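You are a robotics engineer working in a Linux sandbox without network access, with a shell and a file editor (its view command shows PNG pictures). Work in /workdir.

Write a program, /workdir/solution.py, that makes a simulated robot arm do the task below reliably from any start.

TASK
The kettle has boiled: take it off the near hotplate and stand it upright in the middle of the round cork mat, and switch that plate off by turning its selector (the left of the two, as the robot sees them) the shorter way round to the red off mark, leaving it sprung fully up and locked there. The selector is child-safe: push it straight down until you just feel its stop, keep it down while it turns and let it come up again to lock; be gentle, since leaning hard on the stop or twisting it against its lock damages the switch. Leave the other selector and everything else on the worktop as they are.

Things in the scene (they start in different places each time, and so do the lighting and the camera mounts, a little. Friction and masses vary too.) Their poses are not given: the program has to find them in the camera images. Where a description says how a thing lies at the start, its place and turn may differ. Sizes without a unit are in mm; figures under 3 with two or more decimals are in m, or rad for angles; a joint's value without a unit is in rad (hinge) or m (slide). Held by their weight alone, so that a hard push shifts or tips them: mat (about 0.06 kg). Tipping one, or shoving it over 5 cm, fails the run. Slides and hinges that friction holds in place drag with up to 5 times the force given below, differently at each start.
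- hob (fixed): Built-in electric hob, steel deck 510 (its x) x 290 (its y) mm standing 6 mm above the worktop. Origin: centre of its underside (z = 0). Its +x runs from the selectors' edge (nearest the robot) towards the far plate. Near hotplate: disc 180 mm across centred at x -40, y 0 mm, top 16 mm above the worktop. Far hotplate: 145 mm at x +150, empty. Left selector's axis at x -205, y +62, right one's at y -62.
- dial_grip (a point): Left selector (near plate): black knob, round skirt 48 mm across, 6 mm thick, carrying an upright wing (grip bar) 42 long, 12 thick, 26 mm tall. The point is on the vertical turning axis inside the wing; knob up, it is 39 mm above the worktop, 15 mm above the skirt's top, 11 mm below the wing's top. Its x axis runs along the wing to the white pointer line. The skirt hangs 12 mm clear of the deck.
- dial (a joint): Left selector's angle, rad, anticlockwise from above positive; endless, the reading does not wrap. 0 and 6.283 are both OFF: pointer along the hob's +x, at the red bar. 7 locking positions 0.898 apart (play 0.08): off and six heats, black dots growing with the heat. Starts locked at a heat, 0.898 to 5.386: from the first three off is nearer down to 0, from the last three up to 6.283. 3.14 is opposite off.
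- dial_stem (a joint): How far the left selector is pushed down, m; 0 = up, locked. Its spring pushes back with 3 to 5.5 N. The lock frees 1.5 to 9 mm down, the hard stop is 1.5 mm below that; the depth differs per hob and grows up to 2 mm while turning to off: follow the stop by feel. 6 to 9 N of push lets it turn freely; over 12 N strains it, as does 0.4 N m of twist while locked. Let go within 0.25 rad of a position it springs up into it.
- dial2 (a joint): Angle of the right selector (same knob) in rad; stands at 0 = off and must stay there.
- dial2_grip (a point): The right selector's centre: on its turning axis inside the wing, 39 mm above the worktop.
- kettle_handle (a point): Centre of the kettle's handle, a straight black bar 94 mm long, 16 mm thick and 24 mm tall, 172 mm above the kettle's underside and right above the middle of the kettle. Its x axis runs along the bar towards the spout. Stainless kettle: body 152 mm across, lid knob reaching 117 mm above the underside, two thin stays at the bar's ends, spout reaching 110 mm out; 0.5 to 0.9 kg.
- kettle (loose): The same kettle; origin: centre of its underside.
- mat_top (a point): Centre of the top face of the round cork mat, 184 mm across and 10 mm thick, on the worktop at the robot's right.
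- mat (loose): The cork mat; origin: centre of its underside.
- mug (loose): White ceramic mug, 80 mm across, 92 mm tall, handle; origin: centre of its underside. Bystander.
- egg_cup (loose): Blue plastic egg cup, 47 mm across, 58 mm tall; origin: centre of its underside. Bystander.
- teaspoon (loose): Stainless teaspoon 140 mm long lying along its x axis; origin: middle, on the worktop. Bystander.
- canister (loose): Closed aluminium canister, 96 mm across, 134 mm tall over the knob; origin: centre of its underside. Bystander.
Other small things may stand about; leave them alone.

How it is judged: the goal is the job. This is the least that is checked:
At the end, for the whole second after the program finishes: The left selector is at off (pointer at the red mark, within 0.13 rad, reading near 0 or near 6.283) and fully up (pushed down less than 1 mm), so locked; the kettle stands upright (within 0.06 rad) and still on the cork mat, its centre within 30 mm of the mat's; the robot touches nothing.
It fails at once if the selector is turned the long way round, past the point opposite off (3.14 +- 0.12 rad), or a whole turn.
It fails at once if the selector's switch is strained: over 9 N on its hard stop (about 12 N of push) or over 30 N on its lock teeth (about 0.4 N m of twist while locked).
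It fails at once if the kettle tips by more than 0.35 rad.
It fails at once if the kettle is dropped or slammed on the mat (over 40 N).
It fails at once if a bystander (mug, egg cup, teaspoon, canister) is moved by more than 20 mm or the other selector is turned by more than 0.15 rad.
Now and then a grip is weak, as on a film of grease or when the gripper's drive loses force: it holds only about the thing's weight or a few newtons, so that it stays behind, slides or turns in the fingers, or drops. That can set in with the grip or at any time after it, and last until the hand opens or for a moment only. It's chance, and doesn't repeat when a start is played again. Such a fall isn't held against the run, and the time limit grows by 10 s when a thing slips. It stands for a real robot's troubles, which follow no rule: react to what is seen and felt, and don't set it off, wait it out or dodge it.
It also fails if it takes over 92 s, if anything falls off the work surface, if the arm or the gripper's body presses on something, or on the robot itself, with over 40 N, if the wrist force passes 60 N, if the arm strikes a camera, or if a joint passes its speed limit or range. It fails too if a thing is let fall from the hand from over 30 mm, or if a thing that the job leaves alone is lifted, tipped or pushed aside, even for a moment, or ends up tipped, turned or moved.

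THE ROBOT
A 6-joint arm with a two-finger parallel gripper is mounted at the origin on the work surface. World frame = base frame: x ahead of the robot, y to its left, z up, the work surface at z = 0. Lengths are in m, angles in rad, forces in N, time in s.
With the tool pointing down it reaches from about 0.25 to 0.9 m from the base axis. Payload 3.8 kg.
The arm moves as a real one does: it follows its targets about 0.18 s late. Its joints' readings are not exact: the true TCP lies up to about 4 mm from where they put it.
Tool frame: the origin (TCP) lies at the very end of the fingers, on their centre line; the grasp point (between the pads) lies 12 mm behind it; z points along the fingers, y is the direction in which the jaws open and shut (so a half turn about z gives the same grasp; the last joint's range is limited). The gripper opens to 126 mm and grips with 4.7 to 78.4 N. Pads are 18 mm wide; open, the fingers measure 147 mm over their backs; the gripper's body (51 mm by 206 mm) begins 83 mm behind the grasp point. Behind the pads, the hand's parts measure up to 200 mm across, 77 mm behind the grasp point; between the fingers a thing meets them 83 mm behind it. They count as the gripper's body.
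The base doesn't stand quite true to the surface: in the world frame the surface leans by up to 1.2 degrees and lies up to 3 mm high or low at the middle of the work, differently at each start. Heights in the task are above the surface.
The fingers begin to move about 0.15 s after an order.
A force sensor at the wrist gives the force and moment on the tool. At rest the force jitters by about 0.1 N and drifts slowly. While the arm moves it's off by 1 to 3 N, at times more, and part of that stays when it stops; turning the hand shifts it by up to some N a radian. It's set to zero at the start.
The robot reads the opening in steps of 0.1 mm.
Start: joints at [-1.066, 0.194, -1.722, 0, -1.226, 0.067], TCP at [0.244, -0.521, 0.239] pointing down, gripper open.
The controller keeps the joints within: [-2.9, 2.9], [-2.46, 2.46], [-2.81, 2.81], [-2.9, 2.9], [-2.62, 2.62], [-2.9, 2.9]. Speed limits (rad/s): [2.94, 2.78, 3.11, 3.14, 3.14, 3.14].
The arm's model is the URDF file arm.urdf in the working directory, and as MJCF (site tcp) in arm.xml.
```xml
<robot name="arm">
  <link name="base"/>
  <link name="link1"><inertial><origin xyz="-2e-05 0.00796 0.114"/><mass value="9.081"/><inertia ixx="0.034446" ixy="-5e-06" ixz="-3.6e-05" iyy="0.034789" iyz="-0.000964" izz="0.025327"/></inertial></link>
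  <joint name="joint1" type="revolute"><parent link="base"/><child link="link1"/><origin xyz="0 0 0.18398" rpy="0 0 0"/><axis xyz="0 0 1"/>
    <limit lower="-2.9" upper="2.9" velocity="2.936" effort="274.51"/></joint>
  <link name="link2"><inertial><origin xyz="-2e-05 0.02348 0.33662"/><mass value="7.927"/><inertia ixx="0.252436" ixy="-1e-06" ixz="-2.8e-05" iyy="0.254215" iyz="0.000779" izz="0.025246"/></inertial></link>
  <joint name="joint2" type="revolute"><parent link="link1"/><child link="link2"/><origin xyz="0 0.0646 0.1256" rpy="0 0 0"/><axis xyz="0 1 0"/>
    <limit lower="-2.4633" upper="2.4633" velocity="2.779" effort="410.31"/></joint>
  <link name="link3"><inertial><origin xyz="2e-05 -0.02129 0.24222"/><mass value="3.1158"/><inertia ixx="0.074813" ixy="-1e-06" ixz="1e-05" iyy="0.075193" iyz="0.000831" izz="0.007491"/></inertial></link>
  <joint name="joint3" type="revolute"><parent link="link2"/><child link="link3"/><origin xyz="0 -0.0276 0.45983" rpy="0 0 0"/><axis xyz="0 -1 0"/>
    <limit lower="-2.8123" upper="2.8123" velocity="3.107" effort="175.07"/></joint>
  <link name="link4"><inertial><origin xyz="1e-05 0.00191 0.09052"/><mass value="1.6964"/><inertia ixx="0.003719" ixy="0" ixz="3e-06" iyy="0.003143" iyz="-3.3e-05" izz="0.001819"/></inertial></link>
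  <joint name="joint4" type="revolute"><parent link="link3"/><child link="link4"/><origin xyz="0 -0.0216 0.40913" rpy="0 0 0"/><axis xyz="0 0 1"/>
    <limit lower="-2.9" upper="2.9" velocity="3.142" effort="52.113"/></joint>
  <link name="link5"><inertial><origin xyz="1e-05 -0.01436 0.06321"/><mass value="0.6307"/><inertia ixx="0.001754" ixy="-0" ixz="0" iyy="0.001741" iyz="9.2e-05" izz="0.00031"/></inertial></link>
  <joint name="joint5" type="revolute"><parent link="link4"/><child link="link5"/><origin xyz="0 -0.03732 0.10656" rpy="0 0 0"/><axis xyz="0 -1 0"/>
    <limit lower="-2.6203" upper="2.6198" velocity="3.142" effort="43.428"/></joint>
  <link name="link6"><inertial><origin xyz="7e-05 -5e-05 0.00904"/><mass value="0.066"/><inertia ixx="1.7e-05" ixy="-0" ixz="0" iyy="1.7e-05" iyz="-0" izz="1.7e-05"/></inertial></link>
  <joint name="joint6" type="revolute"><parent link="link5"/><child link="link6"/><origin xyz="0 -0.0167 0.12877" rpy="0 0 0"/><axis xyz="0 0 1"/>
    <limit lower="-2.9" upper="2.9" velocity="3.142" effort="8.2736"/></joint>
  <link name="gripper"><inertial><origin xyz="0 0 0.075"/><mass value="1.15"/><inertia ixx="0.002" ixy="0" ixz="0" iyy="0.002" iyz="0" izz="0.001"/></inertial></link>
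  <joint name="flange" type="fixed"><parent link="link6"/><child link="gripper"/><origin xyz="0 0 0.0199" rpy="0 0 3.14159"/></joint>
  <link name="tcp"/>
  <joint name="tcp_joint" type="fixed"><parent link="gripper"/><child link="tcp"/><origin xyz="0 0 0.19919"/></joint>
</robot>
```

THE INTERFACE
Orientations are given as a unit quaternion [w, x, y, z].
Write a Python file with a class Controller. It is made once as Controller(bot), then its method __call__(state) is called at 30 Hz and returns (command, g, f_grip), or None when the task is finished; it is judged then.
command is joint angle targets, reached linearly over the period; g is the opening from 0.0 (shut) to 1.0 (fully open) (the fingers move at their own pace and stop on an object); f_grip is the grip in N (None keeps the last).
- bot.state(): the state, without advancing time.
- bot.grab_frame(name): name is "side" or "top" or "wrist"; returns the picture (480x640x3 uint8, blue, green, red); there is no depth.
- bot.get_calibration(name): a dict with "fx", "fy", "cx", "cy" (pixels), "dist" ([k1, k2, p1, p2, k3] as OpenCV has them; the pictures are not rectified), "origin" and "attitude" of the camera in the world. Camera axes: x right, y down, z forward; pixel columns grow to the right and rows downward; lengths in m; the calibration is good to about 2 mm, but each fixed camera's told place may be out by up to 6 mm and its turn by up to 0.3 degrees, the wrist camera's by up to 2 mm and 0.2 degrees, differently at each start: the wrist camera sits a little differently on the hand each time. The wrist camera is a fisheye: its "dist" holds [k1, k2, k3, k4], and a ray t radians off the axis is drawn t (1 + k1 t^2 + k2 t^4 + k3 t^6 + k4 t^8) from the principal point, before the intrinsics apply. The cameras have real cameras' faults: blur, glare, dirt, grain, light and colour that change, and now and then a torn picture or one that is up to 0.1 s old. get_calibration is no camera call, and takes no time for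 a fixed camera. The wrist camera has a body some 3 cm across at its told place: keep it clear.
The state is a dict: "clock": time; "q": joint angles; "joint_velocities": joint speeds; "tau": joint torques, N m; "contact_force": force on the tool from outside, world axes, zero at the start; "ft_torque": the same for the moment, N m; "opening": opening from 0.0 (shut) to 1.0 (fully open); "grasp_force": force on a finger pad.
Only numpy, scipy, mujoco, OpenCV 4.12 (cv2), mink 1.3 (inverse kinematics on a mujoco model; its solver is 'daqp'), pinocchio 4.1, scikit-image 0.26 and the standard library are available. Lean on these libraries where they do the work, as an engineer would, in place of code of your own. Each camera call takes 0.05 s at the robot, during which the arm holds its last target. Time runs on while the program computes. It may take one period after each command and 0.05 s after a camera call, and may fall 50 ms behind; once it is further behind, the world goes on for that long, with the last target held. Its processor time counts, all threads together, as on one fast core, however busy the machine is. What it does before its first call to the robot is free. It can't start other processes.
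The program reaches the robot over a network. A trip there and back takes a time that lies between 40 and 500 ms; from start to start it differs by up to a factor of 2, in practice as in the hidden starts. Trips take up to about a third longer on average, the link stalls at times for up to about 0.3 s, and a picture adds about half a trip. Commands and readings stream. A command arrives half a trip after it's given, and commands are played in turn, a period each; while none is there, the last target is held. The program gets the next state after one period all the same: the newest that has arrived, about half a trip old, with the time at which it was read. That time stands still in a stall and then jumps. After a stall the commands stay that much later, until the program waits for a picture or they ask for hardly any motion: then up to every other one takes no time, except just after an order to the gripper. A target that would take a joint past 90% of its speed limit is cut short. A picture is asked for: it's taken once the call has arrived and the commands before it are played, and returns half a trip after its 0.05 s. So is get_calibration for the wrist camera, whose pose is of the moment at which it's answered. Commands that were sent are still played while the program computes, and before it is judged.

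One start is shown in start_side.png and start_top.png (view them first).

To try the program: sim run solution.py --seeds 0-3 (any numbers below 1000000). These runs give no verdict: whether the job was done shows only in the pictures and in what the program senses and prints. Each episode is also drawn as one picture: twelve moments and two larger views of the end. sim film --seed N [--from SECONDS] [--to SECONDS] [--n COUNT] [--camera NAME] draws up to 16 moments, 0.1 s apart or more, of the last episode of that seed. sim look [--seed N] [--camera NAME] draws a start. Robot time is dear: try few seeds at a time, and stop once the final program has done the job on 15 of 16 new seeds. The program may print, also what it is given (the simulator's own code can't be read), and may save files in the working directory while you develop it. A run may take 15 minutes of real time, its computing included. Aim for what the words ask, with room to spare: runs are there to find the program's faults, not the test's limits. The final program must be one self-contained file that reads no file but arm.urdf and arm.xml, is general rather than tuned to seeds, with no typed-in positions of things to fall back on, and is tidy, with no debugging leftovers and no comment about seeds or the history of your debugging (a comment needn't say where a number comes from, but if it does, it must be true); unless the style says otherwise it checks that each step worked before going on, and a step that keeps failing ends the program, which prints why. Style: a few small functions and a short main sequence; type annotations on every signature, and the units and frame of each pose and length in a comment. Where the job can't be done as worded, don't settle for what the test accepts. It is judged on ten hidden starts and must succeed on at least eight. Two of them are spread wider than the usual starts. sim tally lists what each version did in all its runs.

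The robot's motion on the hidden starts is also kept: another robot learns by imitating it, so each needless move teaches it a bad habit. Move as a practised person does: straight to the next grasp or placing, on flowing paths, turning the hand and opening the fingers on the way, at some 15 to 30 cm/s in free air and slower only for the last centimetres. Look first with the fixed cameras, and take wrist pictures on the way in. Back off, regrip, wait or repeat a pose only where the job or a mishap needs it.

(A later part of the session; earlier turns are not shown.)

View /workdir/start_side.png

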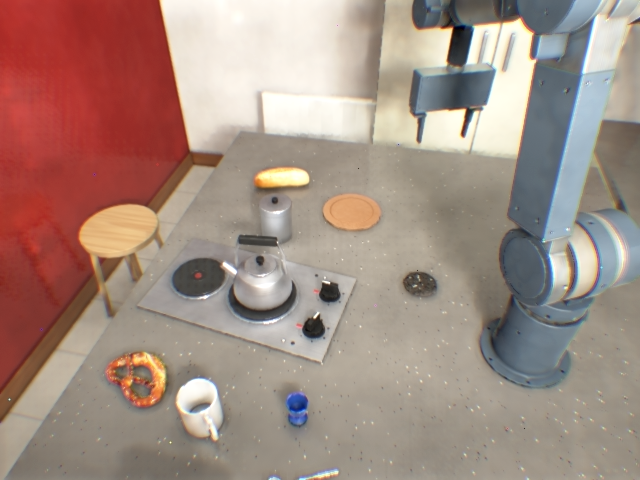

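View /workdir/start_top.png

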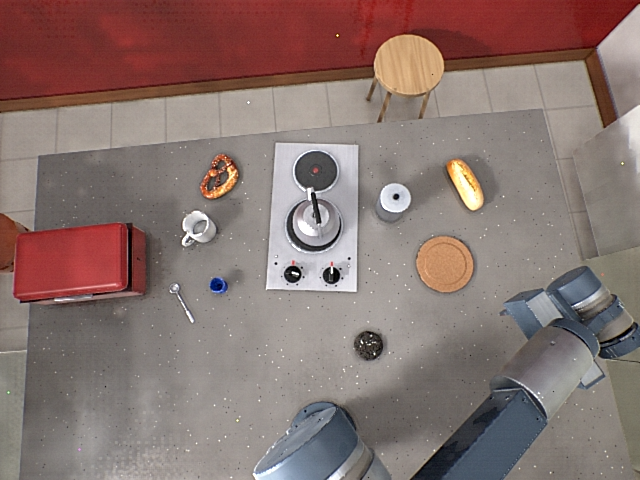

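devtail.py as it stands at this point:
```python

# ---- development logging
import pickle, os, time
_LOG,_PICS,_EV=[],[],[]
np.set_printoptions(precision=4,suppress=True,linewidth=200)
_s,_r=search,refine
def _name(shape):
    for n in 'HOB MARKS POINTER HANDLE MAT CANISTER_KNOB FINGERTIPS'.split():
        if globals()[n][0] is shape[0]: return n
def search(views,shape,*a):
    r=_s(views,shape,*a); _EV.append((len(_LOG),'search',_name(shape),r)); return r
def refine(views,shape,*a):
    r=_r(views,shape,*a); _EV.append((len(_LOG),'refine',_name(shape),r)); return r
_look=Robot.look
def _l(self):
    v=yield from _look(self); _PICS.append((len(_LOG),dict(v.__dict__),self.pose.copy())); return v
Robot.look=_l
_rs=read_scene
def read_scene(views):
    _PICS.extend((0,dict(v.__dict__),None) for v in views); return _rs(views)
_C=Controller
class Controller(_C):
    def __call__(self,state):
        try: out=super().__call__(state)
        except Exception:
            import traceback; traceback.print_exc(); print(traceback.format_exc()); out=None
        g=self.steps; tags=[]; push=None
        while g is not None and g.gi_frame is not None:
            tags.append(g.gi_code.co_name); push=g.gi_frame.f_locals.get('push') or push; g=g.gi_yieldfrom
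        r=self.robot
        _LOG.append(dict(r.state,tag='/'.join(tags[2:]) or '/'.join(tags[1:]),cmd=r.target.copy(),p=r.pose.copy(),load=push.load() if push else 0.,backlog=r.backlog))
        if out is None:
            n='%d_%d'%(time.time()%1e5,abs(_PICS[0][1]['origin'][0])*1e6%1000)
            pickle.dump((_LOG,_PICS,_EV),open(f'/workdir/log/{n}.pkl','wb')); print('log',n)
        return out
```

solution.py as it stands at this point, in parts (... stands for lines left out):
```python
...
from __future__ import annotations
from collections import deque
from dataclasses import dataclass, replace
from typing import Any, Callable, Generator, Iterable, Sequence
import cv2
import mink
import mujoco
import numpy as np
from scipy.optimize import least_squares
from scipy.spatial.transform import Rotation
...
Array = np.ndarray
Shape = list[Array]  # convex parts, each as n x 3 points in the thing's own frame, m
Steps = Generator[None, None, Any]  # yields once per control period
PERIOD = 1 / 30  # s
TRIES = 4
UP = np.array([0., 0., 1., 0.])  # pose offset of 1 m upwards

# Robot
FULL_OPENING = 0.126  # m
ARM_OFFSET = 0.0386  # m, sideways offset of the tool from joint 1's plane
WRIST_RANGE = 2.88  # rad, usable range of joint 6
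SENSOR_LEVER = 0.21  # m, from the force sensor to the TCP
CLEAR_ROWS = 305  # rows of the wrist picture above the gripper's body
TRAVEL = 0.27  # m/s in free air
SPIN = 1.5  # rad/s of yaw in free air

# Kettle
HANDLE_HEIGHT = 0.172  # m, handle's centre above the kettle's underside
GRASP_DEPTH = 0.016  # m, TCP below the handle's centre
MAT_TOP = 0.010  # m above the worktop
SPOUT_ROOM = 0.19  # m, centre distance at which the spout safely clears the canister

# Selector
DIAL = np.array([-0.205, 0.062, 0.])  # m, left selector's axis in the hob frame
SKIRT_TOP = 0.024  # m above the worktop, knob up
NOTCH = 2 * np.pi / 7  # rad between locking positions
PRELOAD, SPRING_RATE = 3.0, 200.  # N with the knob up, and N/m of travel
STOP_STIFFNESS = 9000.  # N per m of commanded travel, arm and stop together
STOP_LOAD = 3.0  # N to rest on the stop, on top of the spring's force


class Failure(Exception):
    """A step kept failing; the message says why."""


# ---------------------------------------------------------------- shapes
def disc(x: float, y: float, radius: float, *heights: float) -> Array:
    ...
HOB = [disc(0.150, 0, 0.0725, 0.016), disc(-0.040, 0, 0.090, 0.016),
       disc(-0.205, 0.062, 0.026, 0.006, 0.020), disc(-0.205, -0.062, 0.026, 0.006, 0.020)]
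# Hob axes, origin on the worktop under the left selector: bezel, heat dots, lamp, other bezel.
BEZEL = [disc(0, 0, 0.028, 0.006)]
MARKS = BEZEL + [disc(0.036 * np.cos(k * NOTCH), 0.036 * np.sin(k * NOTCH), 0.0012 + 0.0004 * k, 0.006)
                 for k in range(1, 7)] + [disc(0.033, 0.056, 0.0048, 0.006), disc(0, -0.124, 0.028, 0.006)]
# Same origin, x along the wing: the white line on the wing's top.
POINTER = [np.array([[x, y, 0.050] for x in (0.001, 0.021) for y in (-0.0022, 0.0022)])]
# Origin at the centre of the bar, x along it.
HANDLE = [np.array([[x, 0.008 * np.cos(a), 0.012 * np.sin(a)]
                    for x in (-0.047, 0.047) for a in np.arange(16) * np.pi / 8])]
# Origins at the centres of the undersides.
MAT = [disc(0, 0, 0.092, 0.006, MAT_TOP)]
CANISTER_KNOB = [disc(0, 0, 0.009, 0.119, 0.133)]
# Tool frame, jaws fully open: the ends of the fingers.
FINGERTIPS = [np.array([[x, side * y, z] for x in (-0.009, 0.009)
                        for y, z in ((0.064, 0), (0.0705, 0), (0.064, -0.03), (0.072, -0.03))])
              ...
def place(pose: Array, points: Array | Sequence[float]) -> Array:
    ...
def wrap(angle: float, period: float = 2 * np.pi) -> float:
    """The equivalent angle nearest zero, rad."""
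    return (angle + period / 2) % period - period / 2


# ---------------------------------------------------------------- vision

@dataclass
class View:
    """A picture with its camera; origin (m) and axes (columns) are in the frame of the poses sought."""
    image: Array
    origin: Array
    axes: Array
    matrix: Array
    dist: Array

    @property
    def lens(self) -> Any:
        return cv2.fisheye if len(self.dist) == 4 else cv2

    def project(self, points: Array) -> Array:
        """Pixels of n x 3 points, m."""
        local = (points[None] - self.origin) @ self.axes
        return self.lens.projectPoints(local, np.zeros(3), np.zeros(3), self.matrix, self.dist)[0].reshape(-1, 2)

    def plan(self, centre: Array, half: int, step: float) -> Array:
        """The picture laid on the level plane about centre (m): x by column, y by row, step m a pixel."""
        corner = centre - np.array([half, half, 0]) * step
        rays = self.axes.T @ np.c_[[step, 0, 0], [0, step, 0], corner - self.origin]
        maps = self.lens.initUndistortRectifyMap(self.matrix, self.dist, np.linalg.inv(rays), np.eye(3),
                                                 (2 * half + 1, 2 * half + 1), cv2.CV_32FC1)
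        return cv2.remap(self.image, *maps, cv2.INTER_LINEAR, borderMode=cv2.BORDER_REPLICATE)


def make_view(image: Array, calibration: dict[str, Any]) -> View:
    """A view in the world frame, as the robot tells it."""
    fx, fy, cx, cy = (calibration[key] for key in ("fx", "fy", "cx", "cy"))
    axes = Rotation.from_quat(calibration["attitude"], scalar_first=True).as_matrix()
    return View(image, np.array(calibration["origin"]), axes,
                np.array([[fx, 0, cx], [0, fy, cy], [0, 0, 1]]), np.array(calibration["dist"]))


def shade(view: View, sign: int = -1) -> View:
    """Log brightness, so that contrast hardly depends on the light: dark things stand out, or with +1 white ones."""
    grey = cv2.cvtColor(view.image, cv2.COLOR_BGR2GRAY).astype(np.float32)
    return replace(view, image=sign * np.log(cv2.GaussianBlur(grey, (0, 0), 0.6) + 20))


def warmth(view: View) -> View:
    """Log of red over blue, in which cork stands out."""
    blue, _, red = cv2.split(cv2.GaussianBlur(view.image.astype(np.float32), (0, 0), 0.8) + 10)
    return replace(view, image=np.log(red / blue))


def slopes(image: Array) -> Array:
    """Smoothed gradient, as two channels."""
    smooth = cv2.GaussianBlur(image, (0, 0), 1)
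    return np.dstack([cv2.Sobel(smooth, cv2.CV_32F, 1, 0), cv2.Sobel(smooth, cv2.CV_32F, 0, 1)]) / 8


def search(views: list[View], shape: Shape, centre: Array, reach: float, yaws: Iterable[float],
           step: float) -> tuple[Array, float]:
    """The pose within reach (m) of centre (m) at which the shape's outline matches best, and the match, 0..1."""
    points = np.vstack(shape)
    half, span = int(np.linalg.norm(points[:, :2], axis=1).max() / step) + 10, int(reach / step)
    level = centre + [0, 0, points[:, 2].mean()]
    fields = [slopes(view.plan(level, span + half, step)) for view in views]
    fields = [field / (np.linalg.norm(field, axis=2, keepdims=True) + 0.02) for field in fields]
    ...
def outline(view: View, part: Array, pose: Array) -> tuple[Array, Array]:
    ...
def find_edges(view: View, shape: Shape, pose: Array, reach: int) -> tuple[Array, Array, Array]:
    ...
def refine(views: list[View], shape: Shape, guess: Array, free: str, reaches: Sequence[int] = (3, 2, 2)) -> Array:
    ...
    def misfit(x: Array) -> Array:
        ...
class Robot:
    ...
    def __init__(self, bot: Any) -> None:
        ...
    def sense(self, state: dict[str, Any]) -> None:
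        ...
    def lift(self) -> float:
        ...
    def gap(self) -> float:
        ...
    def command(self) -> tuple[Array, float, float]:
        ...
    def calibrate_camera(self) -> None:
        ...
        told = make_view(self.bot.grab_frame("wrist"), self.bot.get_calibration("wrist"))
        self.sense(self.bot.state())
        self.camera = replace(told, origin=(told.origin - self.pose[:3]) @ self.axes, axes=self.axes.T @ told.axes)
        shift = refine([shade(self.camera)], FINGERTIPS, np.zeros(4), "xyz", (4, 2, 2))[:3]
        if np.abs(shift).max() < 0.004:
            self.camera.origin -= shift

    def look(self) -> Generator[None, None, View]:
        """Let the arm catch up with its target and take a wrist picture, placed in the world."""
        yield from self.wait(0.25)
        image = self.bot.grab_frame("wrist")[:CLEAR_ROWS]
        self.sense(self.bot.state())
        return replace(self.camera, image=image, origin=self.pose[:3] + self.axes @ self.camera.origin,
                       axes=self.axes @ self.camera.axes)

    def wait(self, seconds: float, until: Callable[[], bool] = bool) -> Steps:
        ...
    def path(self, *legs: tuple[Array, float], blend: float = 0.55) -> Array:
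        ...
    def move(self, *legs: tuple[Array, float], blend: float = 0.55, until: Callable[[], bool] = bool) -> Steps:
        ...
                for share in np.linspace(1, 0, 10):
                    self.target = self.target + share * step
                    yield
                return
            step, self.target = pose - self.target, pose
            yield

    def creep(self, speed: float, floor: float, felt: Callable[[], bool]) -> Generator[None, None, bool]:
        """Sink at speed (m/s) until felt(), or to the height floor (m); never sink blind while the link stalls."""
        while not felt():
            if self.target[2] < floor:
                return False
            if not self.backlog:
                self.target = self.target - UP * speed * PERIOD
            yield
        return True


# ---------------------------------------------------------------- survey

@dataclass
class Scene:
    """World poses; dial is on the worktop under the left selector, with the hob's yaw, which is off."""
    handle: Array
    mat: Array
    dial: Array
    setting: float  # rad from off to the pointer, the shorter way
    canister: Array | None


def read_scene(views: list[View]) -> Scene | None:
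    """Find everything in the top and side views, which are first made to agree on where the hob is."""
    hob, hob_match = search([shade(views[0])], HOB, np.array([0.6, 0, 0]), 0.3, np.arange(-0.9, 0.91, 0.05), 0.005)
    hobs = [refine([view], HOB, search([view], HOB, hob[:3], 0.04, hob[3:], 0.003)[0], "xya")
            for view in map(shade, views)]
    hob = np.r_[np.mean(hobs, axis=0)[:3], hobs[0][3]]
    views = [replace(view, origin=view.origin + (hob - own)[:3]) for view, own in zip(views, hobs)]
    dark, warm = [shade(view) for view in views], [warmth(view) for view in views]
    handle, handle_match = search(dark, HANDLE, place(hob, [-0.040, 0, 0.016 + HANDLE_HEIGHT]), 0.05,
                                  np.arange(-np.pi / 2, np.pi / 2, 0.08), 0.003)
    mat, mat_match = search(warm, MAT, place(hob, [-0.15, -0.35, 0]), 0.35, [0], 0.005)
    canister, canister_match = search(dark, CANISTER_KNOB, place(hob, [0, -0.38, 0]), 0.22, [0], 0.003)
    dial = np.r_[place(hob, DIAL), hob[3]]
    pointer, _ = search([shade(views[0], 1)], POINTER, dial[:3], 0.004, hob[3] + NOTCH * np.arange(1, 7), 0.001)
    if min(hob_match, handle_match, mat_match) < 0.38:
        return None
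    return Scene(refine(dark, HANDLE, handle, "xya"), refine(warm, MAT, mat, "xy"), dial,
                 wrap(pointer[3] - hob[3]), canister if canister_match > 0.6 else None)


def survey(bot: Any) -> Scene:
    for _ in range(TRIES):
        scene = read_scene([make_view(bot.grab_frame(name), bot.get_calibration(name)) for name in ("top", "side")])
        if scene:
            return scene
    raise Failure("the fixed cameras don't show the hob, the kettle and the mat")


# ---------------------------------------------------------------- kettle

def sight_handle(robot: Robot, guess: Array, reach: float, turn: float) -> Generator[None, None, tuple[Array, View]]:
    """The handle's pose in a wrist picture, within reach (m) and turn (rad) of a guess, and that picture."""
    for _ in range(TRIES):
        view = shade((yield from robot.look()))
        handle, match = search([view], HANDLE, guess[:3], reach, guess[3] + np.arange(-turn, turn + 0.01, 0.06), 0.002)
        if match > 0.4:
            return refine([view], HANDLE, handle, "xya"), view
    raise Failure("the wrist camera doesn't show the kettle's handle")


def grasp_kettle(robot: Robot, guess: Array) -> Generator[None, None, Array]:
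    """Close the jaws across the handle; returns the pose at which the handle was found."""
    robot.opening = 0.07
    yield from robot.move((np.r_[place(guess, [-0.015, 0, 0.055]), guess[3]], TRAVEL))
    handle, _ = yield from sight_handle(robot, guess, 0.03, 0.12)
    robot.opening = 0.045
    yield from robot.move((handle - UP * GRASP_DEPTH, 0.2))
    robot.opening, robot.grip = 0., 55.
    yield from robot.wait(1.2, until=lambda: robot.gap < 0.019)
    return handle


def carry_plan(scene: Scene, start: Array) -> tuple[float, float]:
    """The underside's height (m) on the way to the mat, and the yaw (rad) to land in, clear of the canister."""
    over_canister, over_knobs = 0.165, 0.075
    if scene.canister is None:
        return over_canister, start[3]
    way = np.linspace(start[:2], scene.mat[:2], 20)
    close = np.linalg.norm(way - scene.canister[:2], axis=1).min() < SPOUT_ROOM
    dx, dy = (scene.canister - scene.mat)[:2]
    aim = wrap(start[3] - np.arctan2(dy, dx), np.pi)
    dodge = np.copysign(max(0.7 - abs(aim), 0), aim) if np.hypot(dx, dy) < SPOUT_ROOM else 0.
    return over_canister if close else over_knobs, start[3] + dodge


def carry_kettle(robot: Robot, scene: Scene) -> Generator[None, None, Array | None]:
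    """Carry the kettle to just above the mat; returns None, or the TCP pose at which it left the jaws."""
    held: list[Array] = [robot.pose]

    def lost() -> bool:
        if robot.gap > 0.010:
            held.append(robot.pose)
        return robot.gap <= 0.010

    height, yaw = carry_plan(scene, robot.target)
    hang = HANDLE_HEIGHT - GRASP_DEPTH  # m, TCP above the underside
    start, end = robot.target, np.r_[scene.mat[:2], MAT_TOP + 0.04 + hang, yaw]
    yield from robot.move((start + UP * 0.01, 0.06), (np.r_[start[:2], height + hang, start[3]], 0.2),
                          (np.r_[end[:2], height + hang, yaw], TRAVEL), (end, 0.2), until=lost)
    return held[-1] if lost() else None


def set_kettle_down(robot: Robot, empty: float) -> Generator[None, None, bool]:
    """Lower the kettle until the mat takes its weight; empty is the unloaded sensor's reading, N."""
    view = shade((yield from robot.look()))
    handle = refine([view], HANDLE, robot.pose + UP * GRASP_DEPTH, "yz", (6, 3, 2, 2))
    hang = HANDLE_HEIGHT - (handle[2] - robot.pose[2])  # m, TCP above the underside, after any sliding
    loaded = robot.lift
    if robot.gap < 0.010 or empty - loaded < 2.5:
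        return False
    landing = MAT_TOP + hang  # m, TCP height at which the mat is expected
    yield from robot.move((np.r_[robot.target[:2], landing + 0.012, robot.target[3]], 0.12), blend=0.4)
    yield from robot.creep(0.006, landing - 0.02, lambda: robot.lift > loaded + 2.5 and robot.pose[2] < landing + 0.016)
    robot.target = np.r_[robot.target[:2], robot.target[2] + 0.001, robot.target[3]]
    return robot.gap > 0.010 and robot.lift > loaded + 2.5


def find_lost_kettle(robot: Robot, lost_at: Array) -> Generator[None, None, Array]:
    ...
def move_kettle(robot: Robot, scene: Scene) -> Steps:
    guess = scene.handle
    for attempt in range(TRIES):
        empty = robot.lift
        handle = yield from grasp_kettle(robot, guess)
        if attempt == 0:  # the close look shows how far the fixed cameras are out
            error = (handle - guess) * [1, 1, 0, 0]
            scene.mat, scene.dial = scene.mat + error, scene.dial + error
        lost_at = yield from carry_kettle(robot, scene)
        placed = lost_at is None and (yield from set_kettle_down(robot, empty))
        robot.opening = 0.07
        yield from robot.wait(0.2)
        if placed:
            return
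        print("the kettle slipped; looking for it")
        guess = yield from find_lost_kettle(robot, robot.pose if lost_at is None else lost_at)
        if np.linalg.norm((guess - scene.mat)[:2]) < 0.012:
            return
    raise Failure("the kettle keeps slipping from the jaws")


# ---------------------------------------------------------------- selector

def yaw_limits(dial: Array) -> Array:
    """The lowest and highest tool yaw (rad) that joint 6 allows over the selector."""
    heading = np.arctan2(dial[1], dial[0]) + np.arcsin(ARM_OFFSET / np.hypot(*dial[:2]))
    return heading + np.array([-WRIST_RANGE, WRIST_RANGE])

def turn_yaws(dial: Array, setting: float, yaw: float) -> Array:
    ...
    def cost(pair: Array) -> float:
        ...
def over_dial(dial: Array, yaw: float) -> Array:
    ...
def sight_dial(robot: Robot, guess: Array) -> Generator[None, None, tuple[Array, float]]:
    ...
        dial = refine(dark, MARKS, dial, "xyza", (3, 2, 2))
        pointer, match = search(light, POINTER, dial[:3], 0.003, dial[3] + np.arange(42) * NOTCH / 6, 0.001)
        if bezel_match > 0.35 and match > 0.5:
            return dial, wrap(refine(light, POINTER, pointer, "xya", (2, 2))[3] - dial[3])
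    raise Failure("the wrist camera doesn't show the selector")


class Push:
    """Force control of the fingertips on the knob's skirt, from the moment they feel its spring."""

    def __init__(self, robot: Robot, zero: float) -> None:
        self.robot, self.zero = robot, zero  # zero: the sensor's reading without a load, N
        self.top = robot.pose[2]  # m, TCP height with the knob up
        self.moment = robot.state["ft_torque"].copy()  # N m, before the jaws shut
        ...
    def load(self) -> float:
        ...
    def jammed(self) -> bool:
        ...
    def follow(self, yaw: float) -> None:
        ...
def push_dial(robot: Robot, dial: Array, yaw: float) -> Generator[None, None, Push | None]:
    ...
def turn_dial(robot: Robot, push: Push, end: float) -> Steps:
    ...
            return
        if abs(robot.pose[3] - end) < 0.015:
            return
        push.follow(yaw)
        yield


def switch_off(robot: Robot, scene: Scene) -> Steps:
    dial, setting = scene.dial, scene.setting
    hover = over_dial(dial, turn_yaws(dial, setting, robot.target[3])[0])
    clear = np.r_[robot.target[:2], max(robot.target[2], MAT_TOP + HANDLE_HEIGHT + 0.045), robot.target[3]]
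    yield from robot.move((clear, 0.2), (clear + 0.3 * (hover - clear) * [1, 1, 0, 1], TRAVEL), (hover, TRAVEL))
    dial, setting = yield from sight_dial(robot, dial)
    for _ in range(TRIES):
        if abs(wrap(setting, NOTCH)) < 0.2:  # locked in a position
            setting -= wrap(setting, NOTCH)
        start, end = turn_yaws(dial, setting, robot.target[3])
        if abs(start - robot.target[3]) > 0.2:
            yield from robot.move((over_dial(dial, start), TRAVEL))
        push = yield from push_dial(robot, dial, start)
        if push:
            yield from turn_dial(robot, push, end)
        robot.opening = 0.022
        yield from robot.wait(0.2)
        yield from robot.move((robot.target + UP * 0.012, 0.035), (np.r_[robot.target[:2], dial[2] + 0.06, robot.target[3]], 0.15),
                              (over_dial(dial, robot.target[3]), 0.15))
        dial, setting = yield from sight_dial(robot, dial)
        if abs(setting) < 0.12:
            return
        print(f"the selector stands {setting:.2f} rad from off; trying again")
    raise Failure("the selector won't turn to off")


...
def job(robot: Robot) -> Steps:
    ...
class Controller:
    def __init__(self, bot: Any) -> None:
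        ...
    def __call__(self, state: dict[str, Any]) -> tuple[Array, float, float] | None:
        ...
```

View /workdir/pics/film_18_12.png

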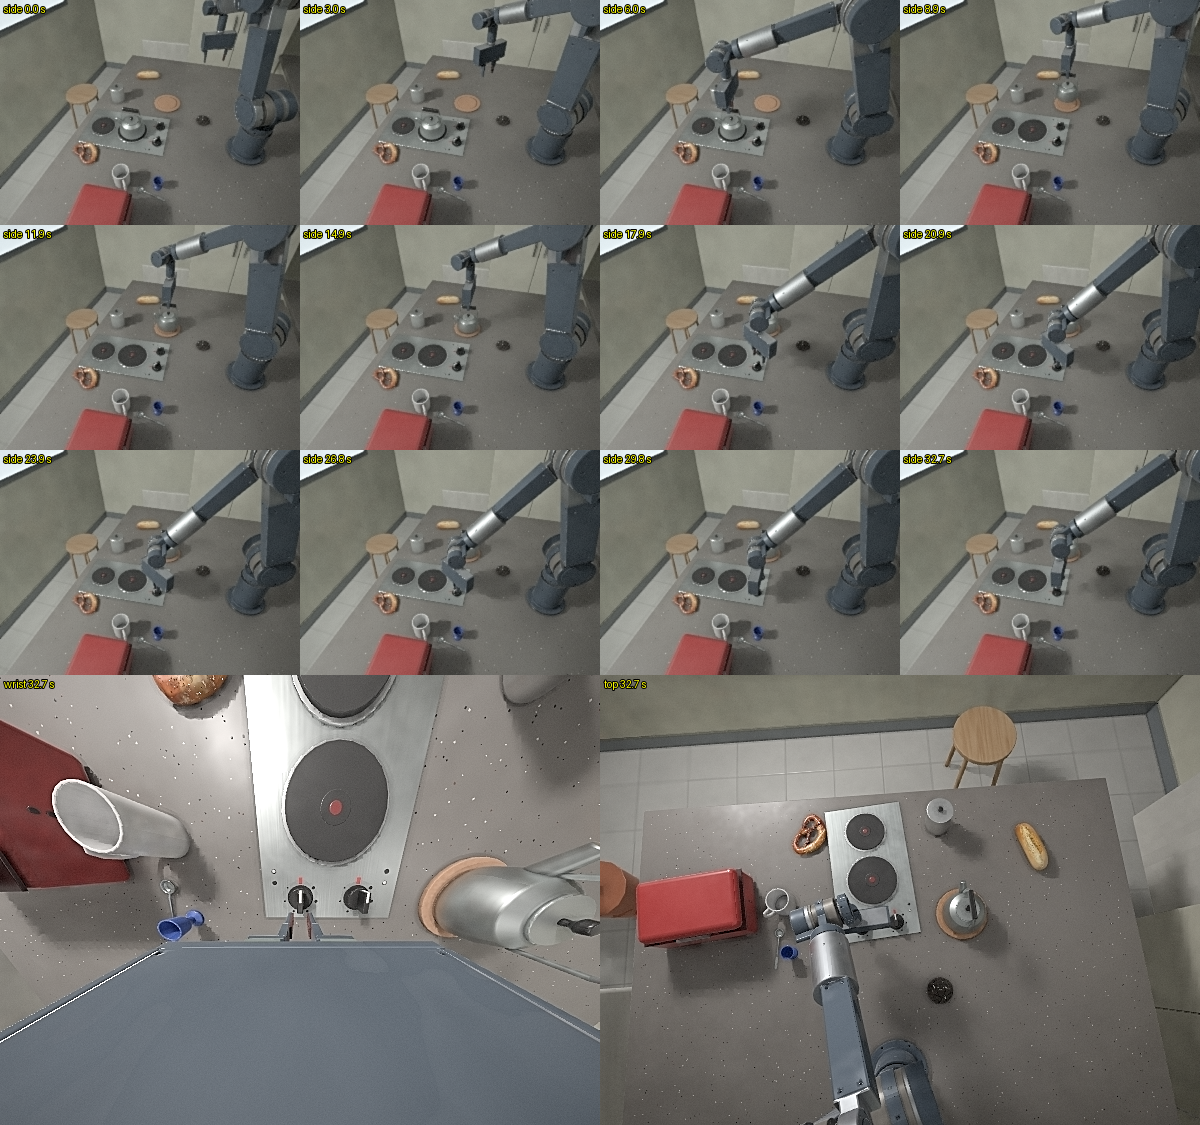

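```bash
cd /workdir; cat > t5.py <<'E'
from solution import *
import pickle
ims=[]
for n,idx in(('18581_110',(4,5)),('18567_90',(2,3))):
    L,P,E=pickle.load(open(f'log/{n}.pkl','rb'))
    for i in idx:
        v=View(**P[i][1]); e=[e for e in E if e[0]==P[i][0] and e[1]=='refine'][0]
        im=cv2.resize(np.uint8(255*(v.image[125:305,245:395]/255)**.6),None,fx=3,fy=3,interpolation=cv2.INTER_CUBIC)
        for u in v.project(place(e[3],outline(v,HANDLE[0],e[3])[0])): cv2.circle(im,tuple(np.int32((u-[245,125]+.5)*3)),1,(0,255,0),-1)
        ims.append(im)
cv2.imwrite('pics/o.png',np.hstack(ims))
E
python t5.py
```

View /workdir/pics/o.png

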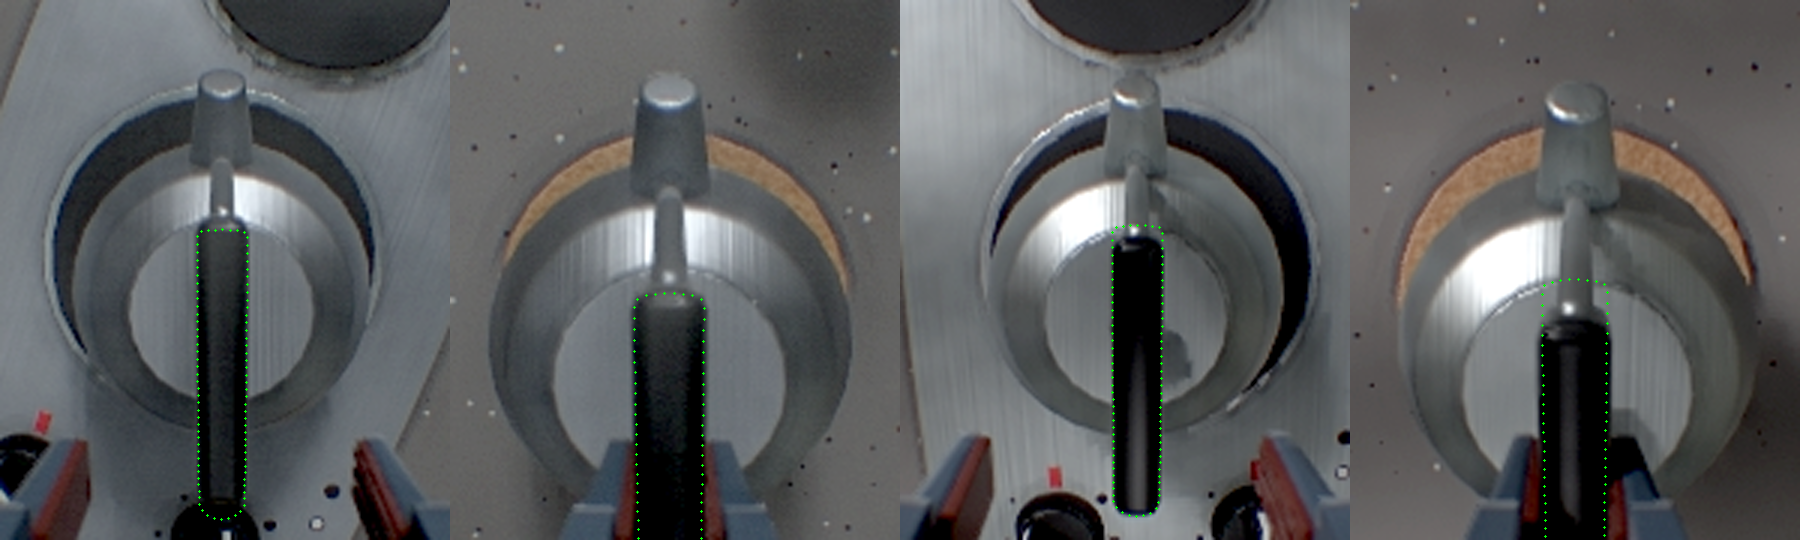

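```bash
cd /workdir; python - <<'E'
import re
s=open('solution.py').read()
def rep(a,b):
    global s
    assert s.count(a)==1,a
    s=s.replace(a,b)
def between(a,b,new):
    global s
    i,j=s.index(a),s.index(b); s=s[:i]+new+s[j:]
rep('SENSOR_LEVER = 0.21  # m, from the force sensor to the TCP\n','')
rep('''STOP_STIFFNESS = 9000.  # N per m of commanded travel, arm and stop together
STOP_LOAD = 3.0  # N to rest on the stop, on top of the spring's force
''','''# The stop is stiff and is felt late, so every mm/s of approach adds about 3 N to the push.
SEEK_SPEED, FOLLOW_SPEED = 0.0012, 0.0007  # m/s
''')
rep('MAT_TOP = 0.010  # m above the worktop','MAT_TOP, PLATE_TOP = 0.010, 0.016  # m above the worktop\nLOST_GAP = 0.010  # m, opening below which the handle has left the jaws')
rep('''HANDLE = [np.array([[x, 0.008 * np.cos(a), 0.012 * np.sin(a)]
                    for x in (-0.047, 0.047) for a in np.arange(16) * np.pi / 8])]''',
'''HANDLE = [np.array([[x, 0.008 * size * np.cos(a), 0.012 * size * np.sin(a)] for a in np.arange(16) * np.pi / 8
                    for x, size in ((-0.047, 0.6), (-0.043, 1), (0.043, 1), (0.047, 0.6))])]''')
rep('place(hob, [-0.040, 0, 0.016 + HANDLE_HEIGHT])','place(hob, [-0.040, 0, PLATE_TOP + HANDLE_HEIGHT])')
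between('    def look(self)','    def wait(','''    def snap(self) -> View:
        """A wrist picture, placed in the world."""
        image = self.bot.grab_frame("wrist")[:CLEAR_ROWS]
        self.sense(self.bot.state())
        return replace(self.camera, image=image, origin=self.pose[:3] + self.axes @ self.camera.origin,
                       axes=self.axes @ self.camera.axes)

    def look(self) -> Generator[None, None, View]:
        """A wrist picture once the arm has caught up with its target."""
        yield from self.wait(0.25)
        return self.snap()

''')
between('    def creep(','# ---------------------------------------------------------------- survey','''    def sink(self, speed: float) -> None:
        """Lower the target by one period at speed (m/s), but not blindly while the link stalls."""
        if not self.backlog:
            self.target = self.target - UP * speed * PERIOD

    def creep(self, speed: float, floor: float, felt: Callable[[], bool]) -> Generator[None, None, bool]:
        """Sink at speed (m/s) until felt(); False if the TCP gets down to the height floor (m) first."""
        while not felt():
            if self.target[2] < floor:
                return False
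            self.sink(speed)
            yield
        return True


''')
between('def sight_handle','def grasp_kettle','''def sight_handle(robot: Robot, guess: Array, reach: float, turn: float) -> Generator[None, None, Array]:
    """The handle's pose from a wrist picture, within reach (m) and turn (rad) of a guess."""
    for _ in range(TRIES):
        views = [shade((yield from robot.look()))]
        handle, match = search(views, HANDLE, guess[:3], reach, guess[3] + np.arange(-turn, turn + 0.01, 0.06), 0.002)
        if match > 0.4:
            return refine(views, HANDLE, handle, "xya")
    raise Failure("the wrist camera doesn't show the kettle's handle")


''')
rep('handle, _ = yield from sight_handle(robot, guess, 0.03, 0.12)','handle = yield from sight_handle(robot, guess, 0.03, 0.12)')
rep('0.165, 0.075','0.17, 0.085')
between('def carry_kettle','# ---------------------------------------------------------------- selector','''def shifted_in_hand(before: View, after: View) -> bool:
    """Whether the kettle's lid has moved between two wrist pictures."""
    old, new = (slopes(shade(view).image) for view in (before, after))
    old, new = (field / (np.linalg.norm(field, axis=2, keepdims=True) + 0.02) for field in (old, new))
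    rows, columns, reach = (205, 266), (278, 362), 10  # pixels: the lid ahead of the fingers
    lid = old[slice(*rows), slice(*columns)]
    around = new[rows[0] - reach:rows[1] + reach, columns[0] - reach:columns[1] + reach]
    _, match, _, peak = cv2.minMaxLoc(cv2.matchTemplate(around, lid, cv2.TM_CCORR_NORMED))
    return match < 0.4 or np.abs(np.subtract(peak, reach)).max() > 1


def carry_kettle(robot: Robot, scene: Scene) -> Generator[None, None, tuple[Array, float]]:
    """Carry the kettle to 40 mm over the mat; returns the last TCP pose it was held at, and the loaded reading, N."""
    poses, lifts = [robot.pose], [robot.lift]

    def lost() -> bool:
        if robot.gap > LOST_GAP:
            poses.append(robot.pose)
            lifts.append(robot.lift)
        return robot.gap <= LOST_GAP

    height, yaw = carry_plan(scene, robot.target)
    start, end = robot.target, np.r_[scene.mat[:2], MAT_TOP + 0.04 + HANG, yaw]
    yield from robot.move((start + UP * 0.01, 0.06), (np.r_[start[:2], height + HANG, start[3]], 0.2),
                          (np.r_[end[:2], height + HANG, yaw], TRAVEL), (end, 0.2), until=lost)
    return poses[-1], float(np.median(lifts[-30:]))


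def set_kettle_down(robot: Robot, margin: float, borne: float) -> Generator[None, None, bool]:
    """Lower the kettle, by feel from margin (m) over the mat, until the reading rises past borne (N)."""
    landing = MAT_TOP + HANG  # m, TCP height at which the mat is expected
    yield from robot.move((np.r_[robot.target[:2], landing + margin, robot.target[3]], 0.12), blend=0.4)
    felt = yield from robot.creep(0.006, landing - 0.025,
                                  lambda: robot.lift > borne and robot.pose[2] < landing + margin + 0.005)
    if not felt:
        raise Failure("the mat isn't felt under the kettle")
    yield from robot.wait(0.1)
    return robot.gap > LOST_GAP and robot.lift > borne


def find_kettle(robot: Robot, last: Array) -> Generator[None, None, Array]:
    """The handle's pose after the kettle has left the jaws at the TCP pose last."""
    guess = np.r_[last[:2], MAT_TOP + HANDLE_HEIGHT, last[3]]
    above = np.r_[place(guess, [-0.05, 0, 0.13]), guess[3]]
    clear = np.r_[robot.target[:2], max(robot.target[2], guess[2] + 0.06), robot.target[3]]
    yield from robot.move((clear, 0.2), (above, TRAVEL))
    return (yield from sight_handle(robot, guess, 0.12, 0.72))


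def move_kettle(robot: Robot, scene: Scene) -> Steps:
    guess, margin = scene.handle, 0.011
    for attempt in range(TRIES):
        handle = yield from grasp_kettle(robot, guess)
        if attempt == 0:  # the close look shows how far the fixed cameras are out
            error = (handle - guess) * [1, 1, 0, 0]
            scene.mat, scene.dial = scene.mat + error, scene.dial + error
        gripped = robot.snap()
        last, loaded = yield from carry_kettle(robot, scene)
        if robot.gap > LOST_GAP:
            shifted = shifted_in_hand(gripped, robot.snap())
            placed = yield from set_kettle_down(robot, 0.038 if shifted else margin, loaded + 2.8)
            last = robot.pose
        else:
            shifted = placed = False
        robot.opening = 0.07
        yield from robot.wait(0.2)
        if placed and not shifted:
            return
        print("the kettle slipped in the jaws; looking for it")
        if np.linalg.norm((last - handle)[:2]) < 0.02:  # it stayed behind
            guess = handle
            yield from robot.move((np.r_[robot.target[:2], max(robot.target[2], handle[2] + 0.04), robot.target[3]], 0.2))
            continue
        guess, margin = (yield from find_kettle(robot, last)), 0.025
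        if np.linalg.norm((guess - scene.mat)[:2]) < 0.014:
            return
    raise Failure("the kettle keeps slipping from the jaws")


''')
rep('GRASP_DEPTH = 0.016  # m, TCP below the handle\'s centre\n','GRASP_DEPTH = 0.016  # m, TCP below the handle\'s centre\nHANG = HANDLE_HEIGHT - GRASP_DEPTH  # m, TCP above the held kettle\'s underside\n')
between('class Push','def switch_off','''@dataclass
class Push:
    """The references for reading the wrist sensor while the fingertips press on the knob's skirt."""
    robot: Robot
    zero: float  # N, upward reading without a load
    top: float  # m, TCP height with the knob up
    twist: float  # N m, reading about the vertical without a load

    def load(self) -> float:
        """The force on the stop: the push less the spring's share, N."""
        return self.robot.lift - self.zero - PRELOAD - SPRING_RATE * (self.top - self.robot.pose[2])

    def jammed(self) -> bool:
        """Whether the wing resists turning, or is prising the jaws open."""
        return abs(self.robot.state["ft_torque"][2] - self.twist) > 0.2 or self.robot.gap > 0.0175


def push_dial(robot: Robot, dial: Array, yaw: float) -> Generator[None, None, Push | None]:
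    """Put the fingertips on the skirt, hold the wing lightly and push to the stop; None if that isn't felt."""
    zero, twist, skirt = robot.lift, robot.state["ft_torque"][2], dial[2] + SKIRT_TOP
    robot.opening, robot.grip = 0.022, 8.
    yield from robot.move((np.r_[dial[:2], skirt + 0.032, yaw], 0.15), (np.r_[dial[:2], skirt + 0.002, yaw], 0.1))
    if not (yield from robot.creep(0.004, skirt - 0.012, lambda: robot.lift > zero + 1.7 and robot.pose[2] < skirt + 0.004)):
        return None
    push, felt = Push(robot, zero, robot.pose[2], twist), 0
    robot.opening = 0.
    for _ in range(round(15 / PERIOD)):
        load = push.load()
        felt = felt + 1 if load > 2 else 0
        if felt > 2 and robot.gap < 0.0175:
            return push
        if load < 2:  # track the sensor's drift
            push.zero = np.clip(push.zero + load * PERIOD / 1.2, zero - 1.2, zero + 1.5)
        if load < 0.7:
            robot.sink(SEEK_SPEED)
        yield
    return None


def turn_dial(robot: Robot, push: Push, end: float) -> Steps:
    """Turn the pushed knob to the tool yaw end (rad), following its stop down; give up if it jams."""
    top_rate, rate = np.clip(abs(end - robot.target[3]) / 2.2, 0.3, 0.9), 0.  # rad/s
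    for _ in range(round(15 / PERIOD)):
        if push.jammed() or abs(robot.pose[3] - end) < 0.02:
            return
        load, left = push.load(), end - robot.target[3]
        if load < 1.5:
            robot.sink(FOLLOW_SPEED)
        rate += 0.15 * (top_rate * (1 if load > 0.6 else 0.3) - rate)
        step = min(rate, np.sqrt(3 * abs(left))) * PERIOD
        robot.target = robot.target + [0, 0, 0, np.clip(left, -step, step)]
        yield


''')
open('solution.py','w').write(s)
d=open('devtail.py').read()
d=d.replace('''_look=Robot.look
def _l(self):
    v=yield from _look(self);''','''_look=Robot.snap
def _l(self):
    v=_look(self);''').replace('Robot.look=_l','Robot.snap=_l')
open('devtail.py','w').write(d)
E
cat > summ.py <<'E'
import pickle,sys,re,numpy as np,cv2
from solution import *
np.set_printoptions(precision=1,suppress=True,linewidth=200)
txt=open(sys.argv[1]).read()
for seed,n in re.findall(r'seed (\d+): .*?log (\d+_\d+)',txt,re.S):
    L,P,E=pickle.load(open(f'log/{n}.pkl','rb'))
    T=lambda t:[l for l in L if t in l['tag']]
    F=lambda ls:np.array([l['contact_force'] for l in ls])
    print('== seed',seed,n,'t=%.1f'%L[-1]['clock'],'stalls',sum(l['backlog']>0 for l in L))
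    print('  matches',' '.join('%s %.2f'%(e[2][:4],e[3][1]) for e in E if e[1]=='search'))
    sd=T('set_kettle_down')
    if sd:
        i=max(i for i,l in enumerate(L) if 'set_kettle_down' in l['tag']); c=T('carry'); W=np.median(F(c)[-30:,2])
        print('  kettle W %.1f peak %.1f landing err %.1f creep %.1fs mingrip %.0f liftpeak %.1f'%(W,F(L[i-10:i+25])[:,2].max()-W,L[i]['p'][2]*1e3-166,len(T('set_kettle_down/creep'))/30,min(l['grasp_force'] for l in c[3:]),F(c)[:,2].max()),end=' ')
        ins=[p for p in P if p[0] and ('carry' in L[p[0]]['tag'] or 'carry' in L[p[0]-1]['tag'])]
        old,new=(slopes(shade(View(**p[1])).image) for p in ins[-2:]); old,new=(f/(np.linalg.norm(f,axis=2,keepdims=True)+.02) for f in (old,new))
        _,m,_,pk=cv2.minMaxLoc(cv2.matchTemplate(new[195:276,268:372],old[205:266,278:362],cv2.TM_CCORR_NORMED)); print('inhand %.2f'%m,pk)
    pd=[l for l in L if l['tag']=='push_dial']; td=T('turn_dial')
    mk=[e for e in E if e[1]=='refine' and e[2]=='MARKS']; pt=[e for e in E if e[1]=='refine' and e[2]=='POINTER']
    if pd and td:
        ld=np.array([l['load'] for l in td]); i=max(i for i,l in enumerate(L) if 'turn_dial' in l['tag']); z0=np.mean(F(L[mk[0][0]-3:mk[0][0]+6])[:,2]); z1=np.mean(F(L[-4:])[:,2])
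        print('  dial touch-vis %.1f depth %.1f follow %.2f seek %.1fs turn %.1fs load max %.1f min %.1f after %.1f push max %.1f lat %.1f Mz %.2f gap %.1f zero %.1f %.1f'%((pd[0]['p'][2]-mk[0][3][2]-.024)*1e3,(pd[0]['p'][2]-td[0]['p'][2])*1e3,(td[8]['p'][2]-td[-1]['p'][2])*1e3,len(pd)/30,len(td)/30,ld.max(),ld.min(),max(l['load'] for l in L[i:i+18]),F(pd+td+L[i:i+25])[:,2].max()-z0,np.linalg.norm(F(td)[:,:2]-F(L[mk[0][0]:mk[0][0]+1])[:,:2],axis=1).max(),max(abs(l['ft_torque'][2]-pd[0]['ft_torque'][2]) for l in pd+td),max(l['opening'] for l in td)*126,z0,z1))
    print('  settings',['%.3f'%wrap(b[3][3]-a[3][3]) for a,b in zip(mk,pt)],'dial diff',(mk[-1][3]-mk[0][3])*1e3 if mk else '','q6 %.2f'%max(abs(l['q'][5]) for l in L))
E
cat solution.py devtail.py > dev.py; sim run dev.py --seeds 0,9,11,13 > out.txt; grep -v -e printed -e drawn out.txt; python summ.py out.txt
```

```text
seed 0: ran (28.36 s, 0.41 s of it while the program computed)
  peaks (forces smoothed over 0.04 s; joint_speed as a share of its limit): {'wrist_N': 18.19, 'joint_speed': 0.31}
    done: the kettle is on the mat and the plate is off
    log 18850_5
seed 9: ran (29.82 s, 0.42 s of it while the program computed)
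  peaks (forces smoothed over 0.04 s; joint_speed as a share of its limit): {'wrist_N': 19.91, 'joint_speed': 0.62}
    done: the kettle is on the mat and the plate is off
    log 18851_566
seed 11: ran (30.27 s, 0.43 s of it while the program computed)
  peaks (forces smoothed over 0.04 s; joint_speed as a share of its limit): {'wrist_N': 16.19, 'joint_speed': 0.38}
    done: the kettle is on the mat and the plate is off
    log 18851_111
seed 13: ran (31.82 s, 0.42 s of it while the program computed)
  peaks (forces smoothed over 0.04 s; joint_speed as a share of its limit): {'wrist_N': 14.34, 'joint_speed': 0.28}
    done: the kettle is on the mat and the plate is off
    log 18853_191
4 run
== seed 0 18850_5 t=26.9 stalls 4
  matches HOB 0.68 HOB 0.67 HOB 0.61 HAND 0.62 MAT 0.77 CANI 0.74 POIN 0.83 HAND 0.62 MARK 0.77 POIN 0.85 MARK 0.77 POIN 0.86
  kettle W -7.3 peak 23.6 landing err -3.3 creep 2.7s mingrip 55 liftpeak 11.5 inhand 0.77 (10, 10)
  dial touch-vis 0.3 depth 4.0 follow 1.96 seek 2.6s turn 5.0s load max 3.9 min -0.5 after 7.5 push max 12.5 lat 7.1 Mz 0.03 gap 11.9 zero -0.4 0.1
  settings ['2.660', '0.048'] dial diff [0.8 0.6 0.5 2.6] q6 2.33
== seed 9 18851_566 t=28.4 stalls 0
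  matches HOB 0.73 HOB 0.73 HOB 0.63 HAND 0.72 MAT 0.76 CANI 0.75 POIN 0.83 HAND 0.76 MARK 0.70 POIN 0.83 MARK 0.78 POIN 0.90
  kettle W -8.1 peak 26.0 landing err 6.9 creep 1.1s mingrip 55 liftpeak 4.9 inhand 0.79 (9, 9)
  dial touch-vis -0.8 depth 5.8 follow 1.92 seek 4.1s turn 4.8s load max 4.0 min -0.9 after 4.2 push max 9.5 lat 10.4 Mz 0.05 gap 12.1 zero -0.4 -0.1
  settings ['-2.641', '-0.024'] dial diff [ 0.8  0.2  1.2 -2.8] q6 2.77
== seed 11 18851_111 t=28.8 stalls 0
  matches HOB 0.69 HOB 0.71 HOB 0.66 HAND 0.65 MAT 0.72 CANI 0.67 POIN 0.70 HAND 0.70 MARK 0.77 POIN 0.90 MARK 0.80 POIN 0.88
  kettle W -7.6 peak 22.0 landing err 2.3 creep 1.9s mingrip 55 liftpeak 5.6 inhand 0.85 (10, 10)
  dial touch-vis -0.5 depth 4.6 follow 1.78 seek 3.3s turn 4.9s load max 4.1 min -0.5 after 3.0 push max 8.3 lat 13.6 Mz 0.04 gap 11.9 zero 0.2 0.4
  settings ['2.657', '-0.038'] dial diff [ 1.2  0.8  1.2 -4.3] q6 2.69
== seed 13 18853_191 t=30.4 stalls 20
  matches HOB 0.71 HOB 0.68 HOB 0.66 HAND 0.66 MAT 0.79 CANI 0.80 POIN 0.83 HAND 0.77 MARK 0.74 POIN 0.76 MARK 0.84 POIN 0.69
  kettle W -5.2 peak 18.1 landing err -0.2 creep 2.2s mingrip 55 liftpeak 4.3 inhand 0.72 (9, 10)
  dial touch-vis -0.9 depth 6.1 follow 1.91 seek 4.9s turn 5.0s load max 4.1 min -1.1 after 4.9 push max 10.4 lat 6.1 Mz 0.04 gap 11.9 zero 0.0 0.2
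  settings ['-2.742', '0.034'] dial diff [-0.  -0.9  0.5 -0.7] q6 2.89
```

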